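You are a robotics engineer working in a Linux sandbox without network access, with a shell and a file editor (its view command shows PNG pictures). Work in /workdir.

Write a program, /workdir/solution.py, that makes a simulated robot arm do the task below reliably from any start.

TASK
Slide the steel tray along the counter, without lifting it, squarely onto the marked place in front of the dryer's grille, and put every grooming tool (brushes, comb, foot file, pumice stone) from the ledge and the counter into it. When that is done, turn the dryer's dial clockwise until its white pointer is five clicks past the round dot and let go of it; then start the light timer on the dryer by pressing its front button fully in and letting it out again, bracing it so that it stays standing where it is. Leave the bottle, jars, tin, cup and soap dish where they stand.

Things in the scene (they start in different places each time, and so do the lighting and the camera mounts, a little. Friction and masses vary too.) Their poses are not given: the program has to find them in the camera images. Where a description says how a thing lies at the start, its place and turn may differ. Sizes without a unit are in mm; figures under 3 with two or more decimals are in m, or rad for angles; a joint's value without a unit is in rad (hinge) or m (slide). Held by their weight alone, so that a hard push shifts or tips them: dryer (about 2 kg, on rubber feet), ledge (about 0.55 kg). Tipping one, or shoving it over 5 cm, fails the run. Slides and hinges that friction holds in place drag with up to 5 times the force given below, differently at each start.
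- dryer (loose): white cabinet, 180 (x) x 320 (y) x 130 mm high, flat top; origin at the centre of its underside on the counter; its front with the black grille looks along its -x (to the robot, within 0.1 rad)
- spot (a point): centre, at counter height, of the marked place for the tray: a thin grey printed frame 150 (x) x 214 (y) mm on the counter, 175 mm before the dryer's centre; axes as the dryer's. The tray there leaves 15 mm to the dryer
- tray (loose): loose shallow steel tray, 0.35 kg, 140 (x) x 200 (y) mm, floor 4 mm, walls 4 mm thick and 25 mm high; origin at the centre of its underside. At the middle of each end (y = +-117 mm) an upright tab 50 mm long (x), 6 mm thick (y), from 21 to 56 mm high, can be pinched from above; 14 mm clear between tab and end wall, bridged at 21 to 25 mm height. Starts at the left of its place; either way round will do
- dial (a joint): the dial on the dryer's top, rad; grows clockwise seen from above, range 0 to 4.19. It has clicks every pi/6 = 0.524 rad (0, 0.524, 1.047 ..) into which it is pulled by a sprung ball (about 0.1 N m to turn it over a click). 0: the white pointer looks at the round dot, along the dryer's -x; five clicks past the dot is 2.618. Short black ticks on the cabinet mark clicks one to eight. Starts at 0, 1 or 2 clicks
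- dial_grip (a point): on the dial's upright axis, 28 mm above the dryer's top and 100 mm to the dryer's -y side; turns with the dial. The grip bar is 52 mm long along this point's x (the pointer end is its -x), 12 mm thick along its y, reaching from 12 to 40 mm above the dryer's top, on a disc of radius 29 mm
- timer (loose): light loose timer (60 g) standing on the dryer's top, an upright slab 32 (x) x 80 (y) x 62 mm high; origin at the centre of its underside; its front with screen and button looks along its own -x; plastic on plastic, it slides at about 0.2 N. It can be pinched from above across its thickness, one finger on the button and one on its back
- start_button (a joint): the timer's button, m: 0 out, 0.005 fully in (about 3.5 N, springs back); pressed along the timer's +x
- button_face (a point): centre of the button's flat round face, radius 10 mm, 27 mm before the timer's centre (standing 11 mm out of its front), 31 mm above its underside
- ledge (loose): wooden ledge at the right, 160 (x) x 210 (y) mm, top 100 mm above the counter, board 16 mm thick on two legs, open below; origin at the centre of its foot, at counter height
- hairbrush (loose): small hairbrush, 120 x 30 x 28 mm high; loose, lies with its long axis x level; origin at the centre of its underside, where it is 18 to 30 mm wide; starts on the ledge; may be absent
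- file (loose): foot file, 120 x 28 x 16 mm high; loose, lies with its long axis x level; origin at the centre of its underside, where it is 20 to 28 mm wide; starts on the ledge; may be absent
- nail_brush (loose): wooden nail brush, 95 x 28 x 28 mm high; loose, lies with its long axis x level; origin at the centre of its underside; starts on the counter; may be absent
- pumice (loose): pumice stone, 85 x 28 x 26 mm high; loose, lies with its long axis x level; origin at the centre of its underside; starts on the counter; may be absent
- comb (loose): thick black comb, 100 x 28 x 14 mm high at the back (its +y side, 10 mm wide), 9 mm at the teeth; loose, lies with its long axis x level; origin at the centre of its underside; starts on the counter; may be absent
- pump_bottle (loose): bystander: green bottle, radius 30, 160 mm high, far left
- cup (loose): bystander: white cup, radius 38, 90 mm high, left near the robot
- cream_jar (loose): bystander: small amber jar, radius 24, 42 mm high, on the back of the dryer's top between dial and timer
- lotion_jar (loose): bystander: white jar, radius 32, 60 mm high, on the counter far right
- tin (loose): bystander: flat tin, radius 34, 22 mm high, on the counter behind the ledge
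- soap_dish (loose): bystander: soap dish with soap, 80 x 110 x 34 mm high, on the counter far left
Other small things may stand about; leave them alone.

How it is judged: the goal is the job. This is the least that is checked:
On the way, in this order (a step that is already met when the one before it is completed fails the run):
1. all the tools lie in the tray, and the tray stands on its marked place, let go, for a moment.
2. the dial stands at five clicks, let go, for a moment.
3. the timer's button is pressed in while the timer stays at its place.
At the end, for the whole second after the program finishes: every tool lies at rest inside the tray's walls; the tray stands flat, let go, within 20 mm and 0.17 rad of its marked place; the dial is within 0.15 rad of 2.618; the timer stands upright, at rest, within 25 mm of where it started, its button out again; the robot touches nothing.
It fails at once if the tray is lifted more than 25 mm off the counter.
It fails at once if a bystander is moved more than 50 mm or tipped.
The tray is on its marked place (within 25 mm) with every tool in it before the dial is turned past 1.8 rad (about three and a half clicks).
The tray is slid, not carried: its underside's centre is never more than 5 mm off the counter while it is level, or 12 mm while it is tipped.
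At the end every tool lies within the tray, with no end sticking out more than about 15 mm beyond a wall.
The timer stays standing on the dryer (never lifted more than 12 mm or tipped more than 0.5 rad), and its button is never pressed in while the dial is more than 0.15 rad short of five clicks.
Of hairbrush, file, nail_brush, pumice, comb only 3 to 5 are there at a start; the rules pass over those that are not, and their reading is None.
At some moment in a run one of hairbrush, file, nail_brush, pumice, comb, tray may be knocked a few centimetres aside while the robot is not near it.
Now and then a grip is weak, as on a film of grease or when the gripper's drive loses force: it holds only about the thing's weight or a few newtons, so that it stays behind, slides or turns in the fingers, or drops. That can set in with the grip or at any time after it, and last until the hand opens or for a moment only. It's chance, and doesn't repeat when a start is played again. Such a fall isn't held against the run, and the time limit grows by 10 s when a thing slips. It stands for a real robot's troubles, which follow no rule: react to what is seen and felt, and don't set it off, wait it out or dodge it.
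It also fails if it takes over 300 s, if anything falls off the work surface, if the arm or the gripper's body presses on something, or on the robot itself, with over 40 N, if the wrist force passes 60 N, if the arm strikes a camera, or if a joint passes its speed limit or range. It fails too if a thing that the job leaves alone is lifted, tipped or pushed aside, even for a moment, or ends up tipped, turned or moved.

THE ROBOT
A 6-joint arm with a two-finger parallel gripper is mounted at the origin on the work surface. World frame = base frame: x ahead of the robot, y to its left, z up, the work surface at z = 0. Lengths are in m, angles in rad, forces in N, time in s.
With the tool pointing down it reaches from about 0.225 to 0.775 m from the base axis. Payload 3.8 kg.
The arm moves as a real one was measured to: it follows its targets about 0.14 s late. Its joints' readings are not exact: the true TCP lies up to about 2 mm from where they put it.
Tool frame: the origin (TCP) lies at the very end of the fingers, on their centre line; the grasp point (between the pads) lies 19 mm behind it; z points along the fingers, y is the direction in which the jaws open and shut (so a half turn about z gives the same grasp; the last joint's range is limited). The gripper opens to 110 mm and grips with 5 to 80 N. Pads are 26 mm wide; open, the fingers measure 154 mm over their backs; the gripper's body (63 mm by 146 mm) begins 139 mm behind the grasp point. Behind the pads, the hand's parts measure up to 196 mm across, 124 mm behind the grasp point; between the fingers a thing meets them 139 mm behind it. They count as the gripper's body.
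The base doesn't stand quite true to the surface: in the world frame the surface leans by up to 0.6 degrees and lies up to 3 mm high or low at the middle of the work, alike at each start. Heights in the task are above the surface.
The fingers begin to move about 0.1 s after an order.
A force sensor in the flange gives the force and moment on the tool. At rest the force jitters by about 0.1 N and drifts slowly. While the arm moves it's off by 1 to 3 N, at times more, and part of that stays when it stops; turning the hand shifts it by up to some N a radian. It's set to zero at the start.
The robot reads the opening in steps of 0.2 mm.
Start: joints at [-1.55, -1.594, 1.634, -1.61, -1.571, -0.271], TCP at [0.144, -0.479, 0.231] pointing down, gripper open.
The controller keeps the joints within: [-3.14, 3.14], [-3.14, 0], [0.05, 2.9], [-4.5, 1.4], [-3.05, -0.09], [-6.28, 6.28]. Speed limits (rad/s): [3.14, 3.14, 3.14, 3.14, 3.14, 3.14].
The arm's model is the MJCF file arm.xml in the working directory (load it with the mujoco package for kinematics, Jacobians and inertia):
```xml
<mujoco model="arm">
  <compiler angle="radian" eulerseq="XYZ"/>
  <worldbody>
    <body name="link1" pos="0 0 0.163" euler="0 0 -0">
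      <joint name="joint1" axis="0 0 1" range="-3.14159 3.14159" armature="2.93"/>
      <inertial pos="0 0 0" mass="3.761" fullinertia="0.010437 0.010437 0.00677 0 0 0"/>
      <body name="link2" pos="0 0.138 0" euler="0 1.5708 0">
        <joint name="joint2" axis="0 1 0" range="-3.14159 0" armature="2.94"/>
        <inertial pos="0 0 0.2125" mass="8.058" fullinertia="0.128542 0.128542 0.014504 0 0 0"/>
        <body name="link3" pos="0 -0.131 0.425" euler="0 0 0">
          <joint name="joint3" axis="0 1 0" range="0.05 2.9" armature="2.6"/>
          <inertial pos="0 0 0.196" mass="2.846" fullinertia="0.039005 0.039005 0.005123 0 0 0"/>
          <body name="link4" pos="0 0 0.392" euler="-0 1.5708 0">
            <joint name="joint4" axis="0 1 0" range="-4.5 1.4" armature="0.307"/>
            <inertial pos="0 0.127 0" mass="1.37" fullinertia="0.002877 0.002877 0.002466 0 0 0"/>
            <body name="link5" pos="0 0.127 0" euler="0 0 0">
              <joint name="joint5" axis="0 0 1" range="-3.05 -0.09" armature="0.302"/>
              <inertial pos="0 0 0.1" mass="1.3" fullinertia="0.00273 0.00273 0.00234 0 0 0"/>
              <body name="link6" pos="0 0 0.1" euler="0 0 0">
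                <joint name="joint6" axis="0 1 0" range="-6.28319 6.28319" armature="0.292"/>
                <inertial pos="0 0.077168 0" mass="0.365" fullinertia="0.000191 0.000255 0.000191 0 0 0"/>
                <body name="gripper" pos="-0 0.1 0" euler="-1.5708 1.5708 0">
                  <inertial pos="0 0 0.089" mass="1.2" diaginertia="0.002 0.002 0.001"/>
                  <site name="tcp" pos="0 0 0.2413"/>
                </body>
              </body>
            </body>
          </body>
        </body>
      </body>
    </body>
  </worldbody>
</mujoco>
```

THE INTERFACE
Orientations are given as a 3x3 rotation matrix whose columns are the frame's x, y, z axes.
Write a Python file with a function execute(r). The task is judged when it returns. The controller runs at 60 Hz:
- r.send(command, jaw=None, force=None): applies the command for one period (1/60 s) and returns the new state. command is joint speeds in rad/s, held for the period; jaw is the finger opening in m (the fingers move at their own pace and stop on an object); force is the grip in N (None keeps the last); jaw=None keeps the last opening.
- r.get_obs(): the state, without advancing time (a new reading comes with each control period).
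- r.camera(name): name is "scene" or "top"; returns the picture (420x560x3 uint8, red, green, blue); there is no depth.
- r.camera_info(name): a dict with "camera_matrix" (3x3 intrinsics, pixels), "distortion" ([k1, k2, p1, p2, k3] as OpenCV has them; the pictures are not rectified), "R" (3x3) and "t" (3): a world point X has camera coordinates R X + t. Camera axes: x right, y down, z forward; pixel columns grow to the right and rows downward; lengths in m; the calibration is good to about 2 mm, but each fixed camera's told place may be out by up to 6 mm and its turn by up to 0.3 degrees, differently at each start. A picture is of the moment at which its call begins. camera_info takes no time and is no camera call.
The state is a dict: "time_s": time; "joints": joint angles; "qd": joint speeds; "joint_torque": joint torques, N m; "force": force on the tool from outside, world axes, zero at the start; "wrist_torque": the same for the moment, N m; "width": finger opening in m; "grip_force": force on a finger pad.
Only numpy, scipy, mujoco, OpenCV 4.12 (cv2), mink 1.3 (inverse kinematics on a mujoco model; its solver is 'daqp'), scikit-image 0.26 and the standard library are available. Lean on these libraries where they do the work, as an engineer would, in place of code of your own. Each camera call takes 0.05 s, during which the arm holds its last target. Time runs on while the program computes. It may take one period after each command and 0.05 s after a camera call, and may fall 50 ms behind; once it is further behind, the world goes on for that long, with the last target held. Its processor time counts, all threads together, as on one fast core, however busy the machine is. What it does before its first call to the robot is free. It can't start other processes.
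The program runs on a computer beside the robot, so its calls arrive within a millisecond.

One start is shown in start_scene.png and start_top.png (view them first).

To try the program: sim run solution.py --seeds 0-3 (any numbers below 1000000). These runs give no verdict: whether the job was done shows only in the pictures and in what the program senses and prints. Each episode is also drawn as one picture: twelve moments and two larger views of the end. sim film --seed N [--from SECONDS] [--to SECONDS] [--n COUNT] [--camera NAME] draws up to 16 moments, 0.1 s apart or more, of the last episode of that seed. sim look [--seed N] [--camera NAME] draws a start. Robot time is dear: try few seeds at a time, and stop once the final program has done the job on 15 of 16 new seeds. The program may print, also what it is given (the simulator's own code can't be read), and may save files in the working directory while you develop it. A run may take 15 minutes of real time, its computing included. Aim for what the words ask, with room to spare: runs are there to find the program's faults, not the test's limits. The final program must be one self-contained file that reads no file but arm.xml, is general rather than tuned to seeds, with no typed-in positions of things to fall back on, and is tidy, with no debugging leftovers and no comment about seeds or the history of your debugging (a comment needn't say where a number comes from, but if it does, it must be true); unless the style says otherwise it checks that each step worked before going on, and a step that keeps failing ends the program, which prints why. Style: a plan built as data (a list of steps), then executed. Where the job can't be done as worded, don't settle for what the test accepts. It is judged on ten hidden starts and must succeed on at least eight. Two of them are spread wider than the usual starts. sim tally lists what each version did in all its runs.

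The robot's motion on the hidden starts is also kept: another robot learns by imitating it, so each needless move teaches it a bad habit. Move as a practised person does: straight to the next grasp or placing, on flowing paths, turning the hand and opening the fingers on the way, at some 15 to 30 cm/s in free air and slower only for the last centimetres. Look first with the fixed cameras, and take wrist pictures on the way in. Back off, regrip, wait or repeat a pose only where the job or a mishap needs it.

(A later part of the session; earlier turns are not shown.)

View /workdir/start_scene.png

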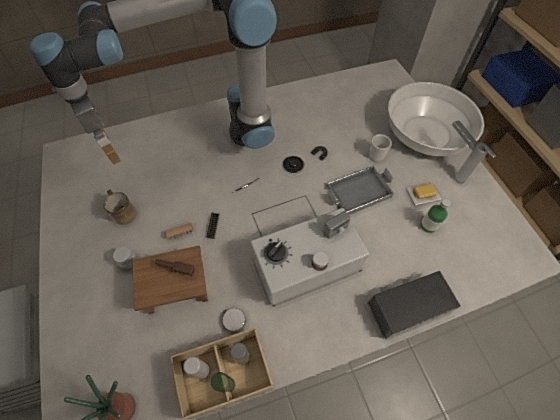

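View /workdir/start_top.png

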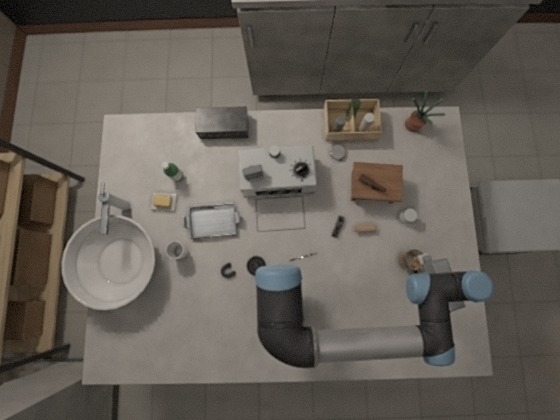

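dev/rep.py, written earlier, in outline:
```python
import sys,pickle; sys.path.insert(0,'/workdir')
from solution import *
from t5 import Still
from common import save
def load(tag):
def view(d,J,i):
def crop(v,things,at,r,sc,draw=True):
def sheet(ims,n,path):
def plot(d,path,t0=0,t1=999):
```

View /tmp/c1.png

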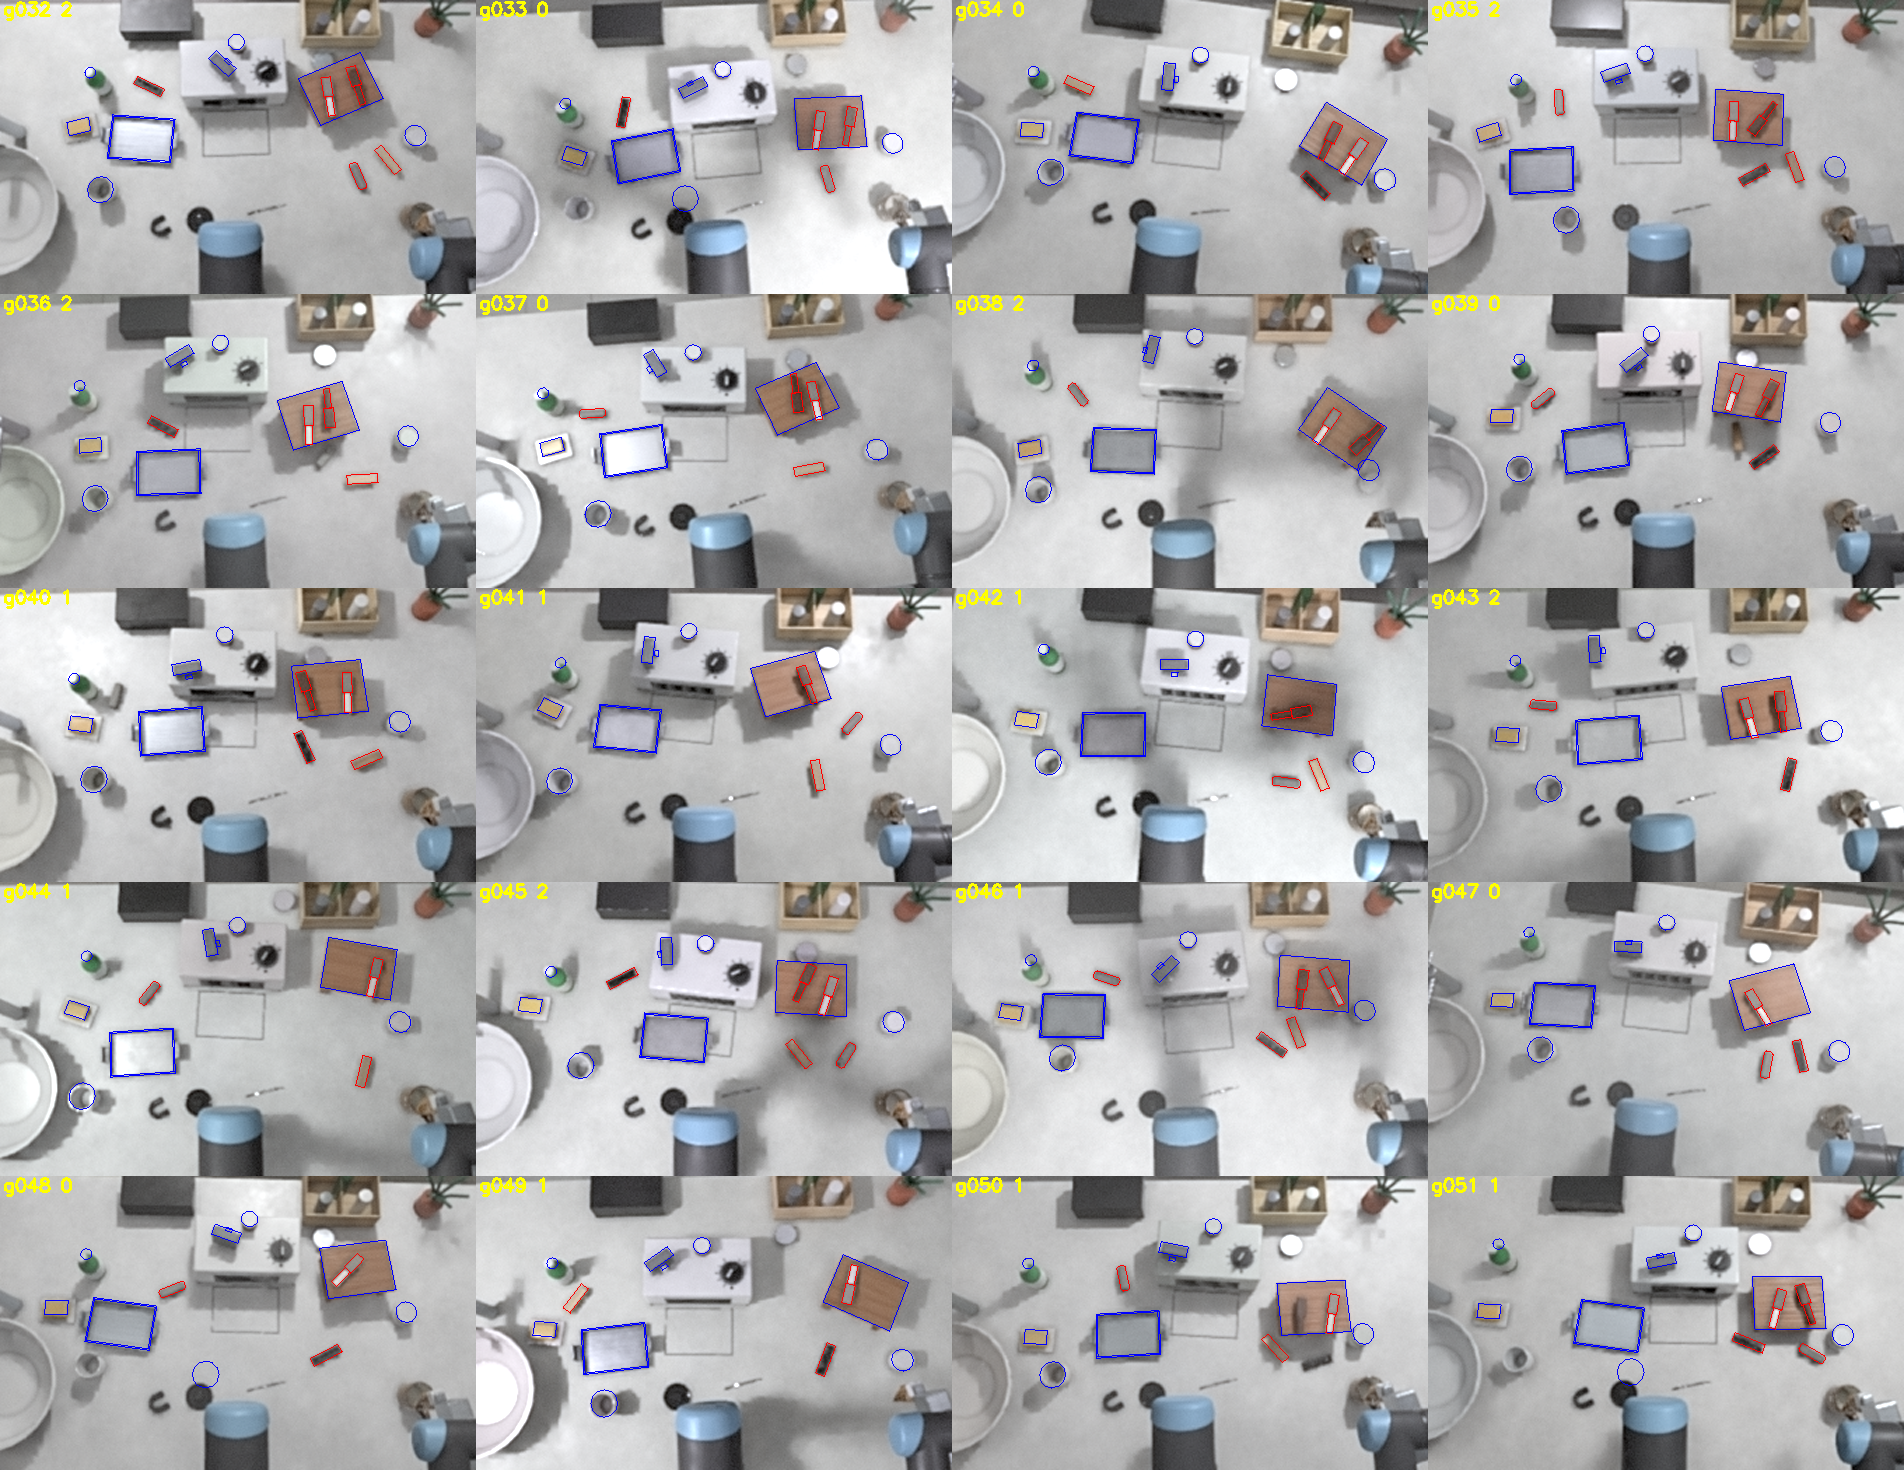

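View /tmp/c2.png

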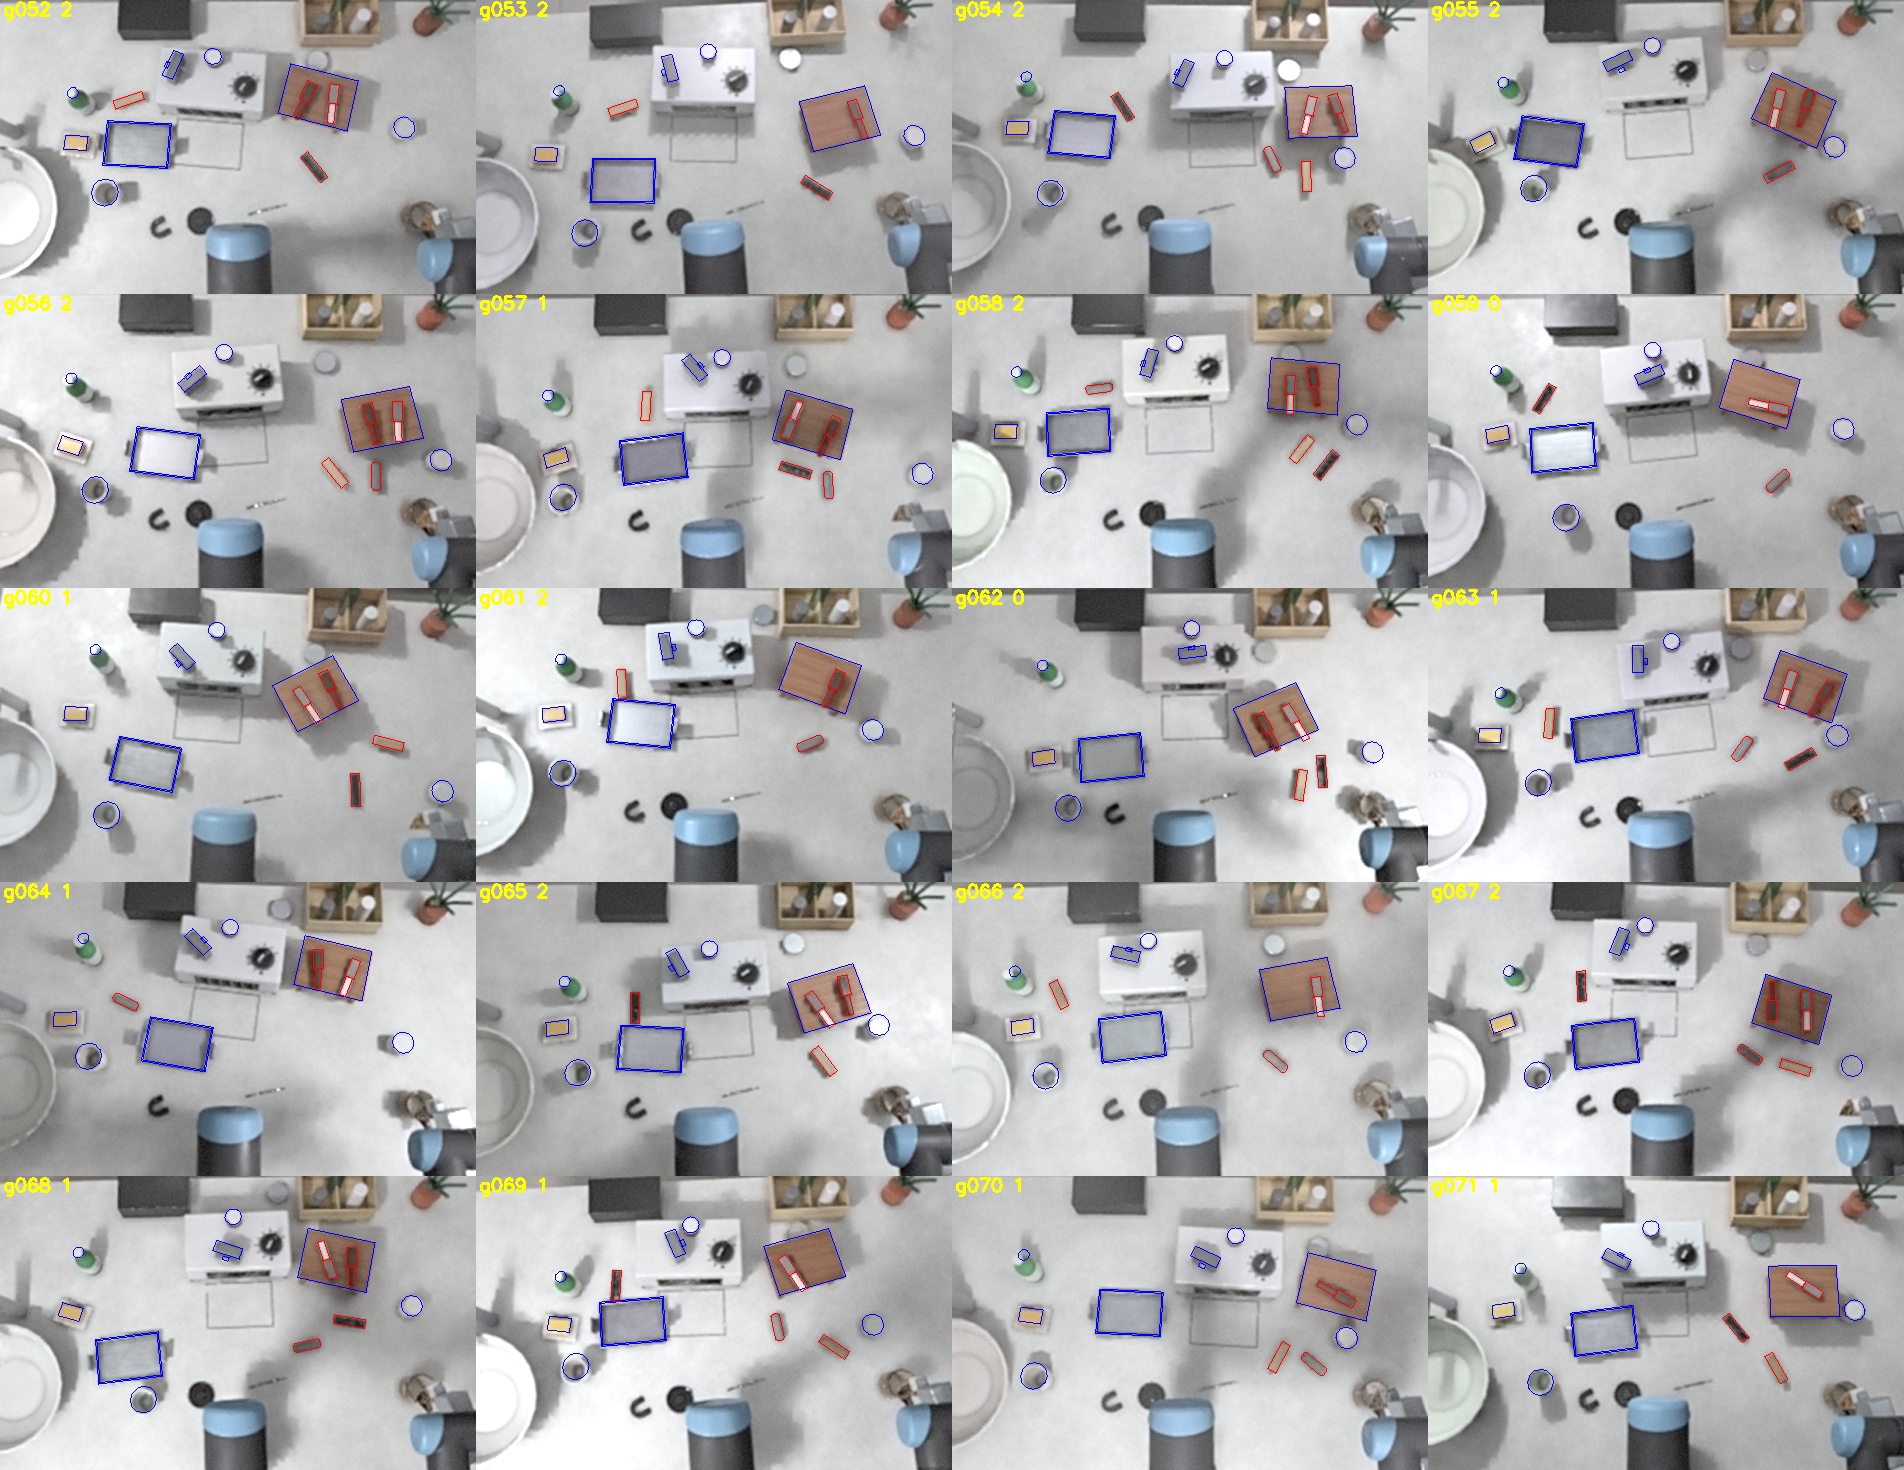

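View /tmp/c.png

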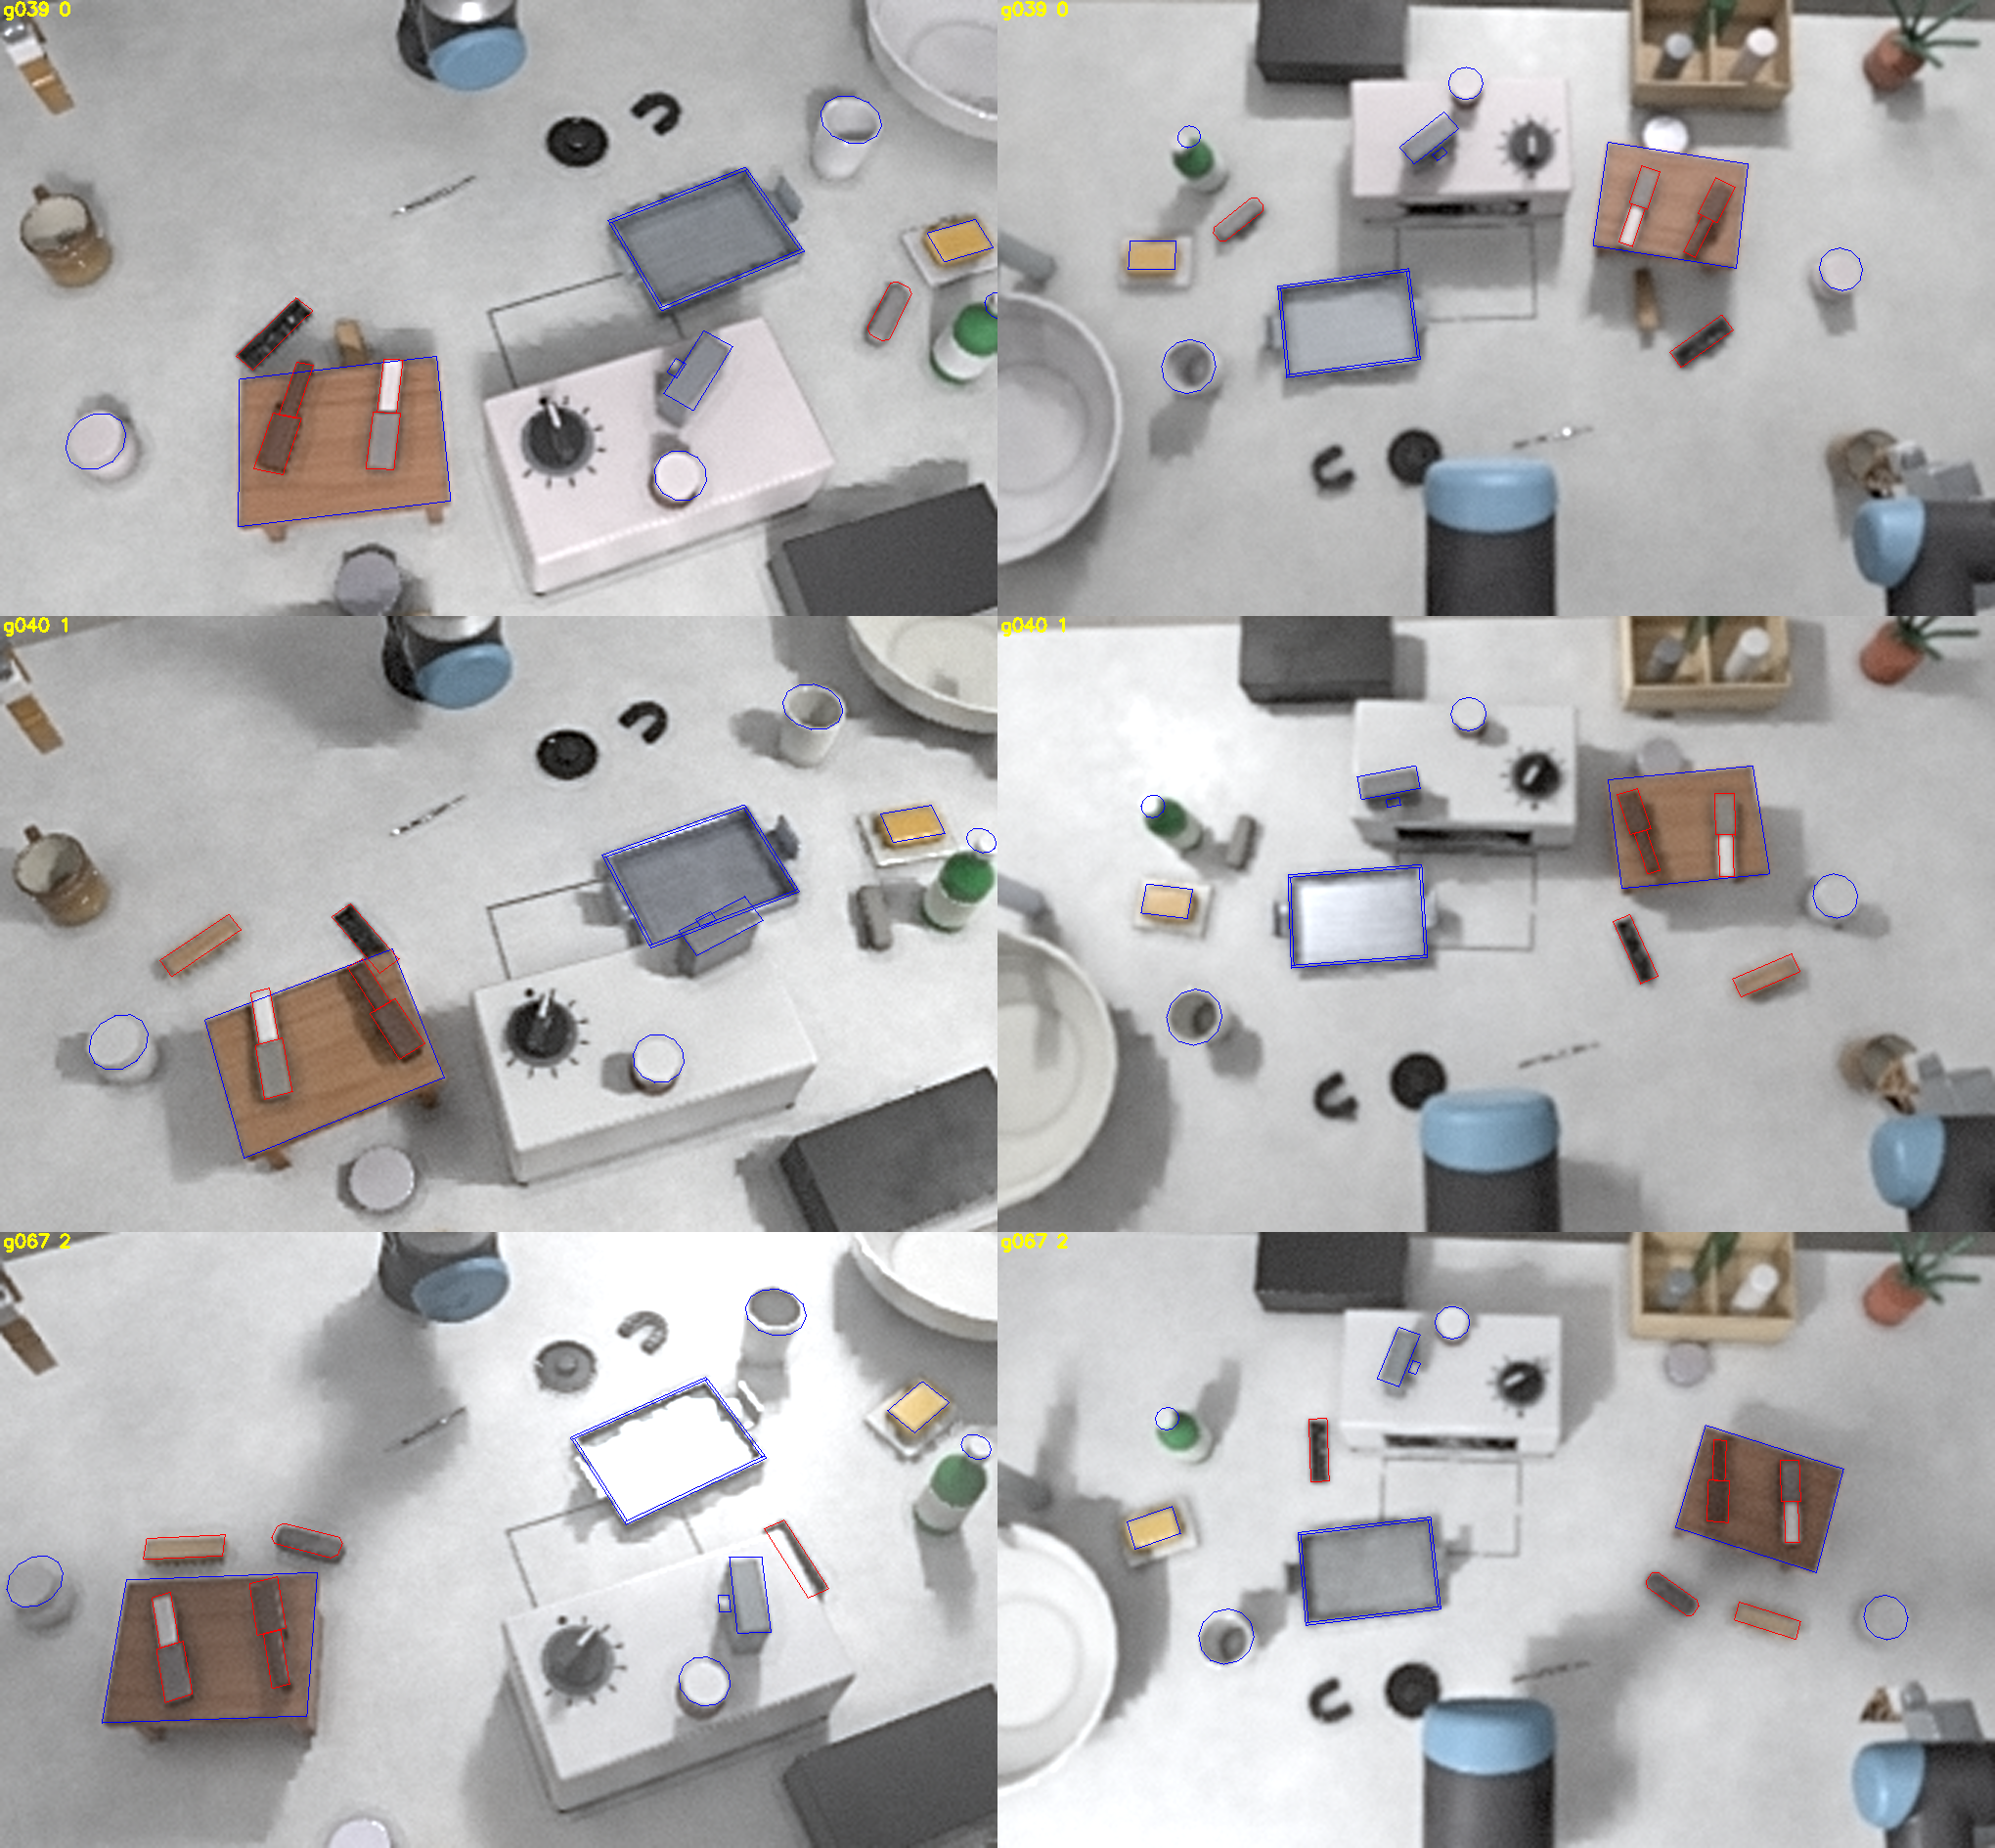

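```bash
cd /workdir && export OPENBLAS_NUM_THREADS=1 OMP_NUM_THREADS=1; cat > dev/miss.py <<'E'
import sys,pickle; sys.path.insert(0,'/workdir')
from rep import *
R={x[0][-8:-4]:x for x in pickle.load(open('/tmp/st.pkl','rb'))}; ims=[]
for tag,n in (('g036','pumice'),('g039','nail_brush'),('g040','pumice'),('g050','comb'),('g050','hairbrush'),('g050','nail_brush'),('3473','pumice'),('g008','pumice')):
    _,_,S,V=R[tag]; S.things.pop(n,None); z=.1 if n=='hairbrush' else 0.; others=S.surroundings(Thing(n,np.zeros(3),z))
    free=S.clear_of([t.name for t in others if t.name!='ledge'],.005) if not z else (lambda p:S['ledge'].outside(p)<0)
    c=candidates(n,V,(.26,.78,-.6,.55) if not z else area_round(S['ledge'].pose,.13),z,others,5,free,.06); print(tag,n)
    for k,(sc,t) in enumerate(c[:4]):
        r0=S.refine(t,V,0); r=S.refine(t,V,3,STARTS.get(n)); r=r and S.refine(r.thing,V,3)
        if r: print('   %.2f'%sc,t.pose.round(2),'g0 %d ->'%r0.gain,r.thing.pose.round(3),'%.2f %d'%(r.share,r.gain),r.colours.mean(1).round(2),warmth(r.colours).round(2))
        if k==0:
          for v in V:
            a=crop(v,[r.thing],r.thing.origin,24,10)
            cc=np.round(v.camera.project(r.thing.origin)).astype(int)-24
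            for o in others+[r.thing]:
              for h in o.hulls():
                if h[:,2].max()>z+.005:
                  p=cv2.convexHull(((v.camera.project(cast(np.maximum(h,[-9,-9,z]),S.light,z))-cc+.5)*10).astype(np.int32)); cv2.polylines(a,[p],1,(0,200,0),1)
            ims.append(a)
sheet(ims,4,'/tmp/c.png')
E
python dev/miss.py
```

View /tmp/c.png

```text
g036 pumice
   0.64 [ 0.76 -0.37  1.49] g0 58 -> [ 0.772 -0.372  1.554] 0.15 493 [0.7] [0.07]
   0.60 [ 0.43 -0.3   2.48] g0 29 -> [ 0.442 -0.303  2.669] 0.36 113 [0.53] [0.02]
   0.56 [ 0.55 -0.04  2.15] g0 -8 -> [ 0.56  -0.041  2.299] 0.23 48 [0.65] [0.]
g039 nail_brush
   1.04 [ 0.47 -0.22  0.14] g0 469 -> [ 0.473 -0.219  0.076] 0.39 575 [0.45] [0.17]
   0.38 [ 0.26 -0.54  0.57] g0 83 -> [ 0.244 -0.547  0.806] 0.23 484 [0.57] [0.14]
   0.36 [ 0.53 -0.22  0.  ] g0 154 -> [ 0.504 -0.217  0.089] 0.45 252 [0.38] [0.16]
   0.35 [ 0.78 -0.25  1.14] g0 352 -> [ 0.785 -0.248  1.519] 0.19 790 [0.61] [0.14]
g040 pumice
   0.87 [0.59 0.37 2.81] g0 23 -> [0.586 0.393 2.833] 0.52 1632 [0.76] [0.02]
   0.74 [ 0.48 -0.24  1.65] g0 -28 -> [ 0.489 -0.25   1.399] 0.36 70 [0.6] [0.02]
   0.61 [0.55 0.07 1.65] g0 -147 -> [0.536 0.065 1.578] -0.03 -6 [0.74] [0.]
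   0.58 [ 0.26 -0.57  0.66] g0 -147 -> [ 0.244 -0.568  0.943] 0.15 231 [0.56] [0.07]
g050 comb
   1.14 [ 0.32 -0.39  1.91] g0 468 -> [ 0.327 -0.394  1.87 ] 0.37 663 [0.36] [0.02]
   0.41 [ 0.76 -0.36  1.64] g0 223 -> [ 0.766 -0.359  1.574] 0.13 514 [0.69] [0.04]
   0.37 [0.26 0.12 0.96] g0 62 -> [0.238 0.122 1.081] 0.40 1501 [0.28] [-0.]
   0.36 [ 0.76 -0.25  1.5 ] g0 226 -> [ 0.764 -0.251  1.569] 0.14 406 [0.66] [0.05]
g050 hairbrush
   0.73 [ 0.45 -0.31  3.2 ] g0 233 -> [ 0.447 -0.327  6.235] 0.47 1635 [0.47 0.5 ] [0.13 0.14]
   0.32 [ 0.49 -0.45  3.08] g0 -80 -> [ 0.493 -0.444  6.317] 0.06 56 [0.72 0.75] [0.21 0.2 ]
   0.30 [ 0.55 -0.4   4.68] g0 -165 -> [ 0.539 -0.403  4.702] 0.03 28 [0.77 0.75] [0.2  0.19]
   0.27 [ 0.41 -0.42  1.71] g0 396 -> [ 0.42  -0.402  1.967] 0.32 880 [0.7  0.49] [0.21 0.11]
g050 nail_brush
   0.65 [ 0.37 -0.26  0.71] g0 617 -> [ 0.369 -0.262  0.742] 0.35 721 [0.59] [0.12]
   0.43 [ 0.78 -0.25  1.57] g0 504 -> [ 0.785 -0.248  1.565] 0.21 629 [0.72] [0.12]
   0.37 [ 0.32 -0.39  1.86] g0 44 -> [ 0.324 -0.392  1.9  ] 0.11 201 [0.48] [0.01]
   0.32 [ 0.36 -0.46  3.  ] g0 -43 -> [ 0.364 -0.465  3.047] 0.02 11 [1.11] [-0.]
3473 pumice
   0.88 [ 0.67 -0.41  0.5 ] g0 -179 -> [ 0.66  -0.405  0.348] 0.32 122 [0.61] [0.02]
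   0.66 [0.58 0.14 1.49] g0 14 -> [0.577 0.144 1.078] 0.19 64 [0.65] [0.]
   0.64 [0.27 0.55 0.17] g0 147 -> [0.258 0.56  0.325] 0.44 1013 [0.54] [0.01]
   0.60 [ 0.76 -0.28  1.65] g0 -93 -> [ 0.783 -0.267  1.554] 0.14 337 [0.59] [0.12]
g008 pumice
   0.59 [0.68 0.4  2.65] g0 -234 -> [0.671 0.415 2.51 ] 0.26 307 [0.77] [0.]
   0.59 [ 0.63 -0.31  1.16] g0 -160 -> [ 0.613 -0.302  1.263] 0.02 4 [0.5] [0.03]
   0.55 [ 0.61 -0.37  1.32] g0 -119 -> [ 0.597 -0.365  1.458] -0.20 -16 [0.49] [0.03]
   0.52 [0.26 0.48 0.  ] g0 319 -> [ 0.255  0.5   -0.02 ] 0.40 655 [0.63] [0.]
```

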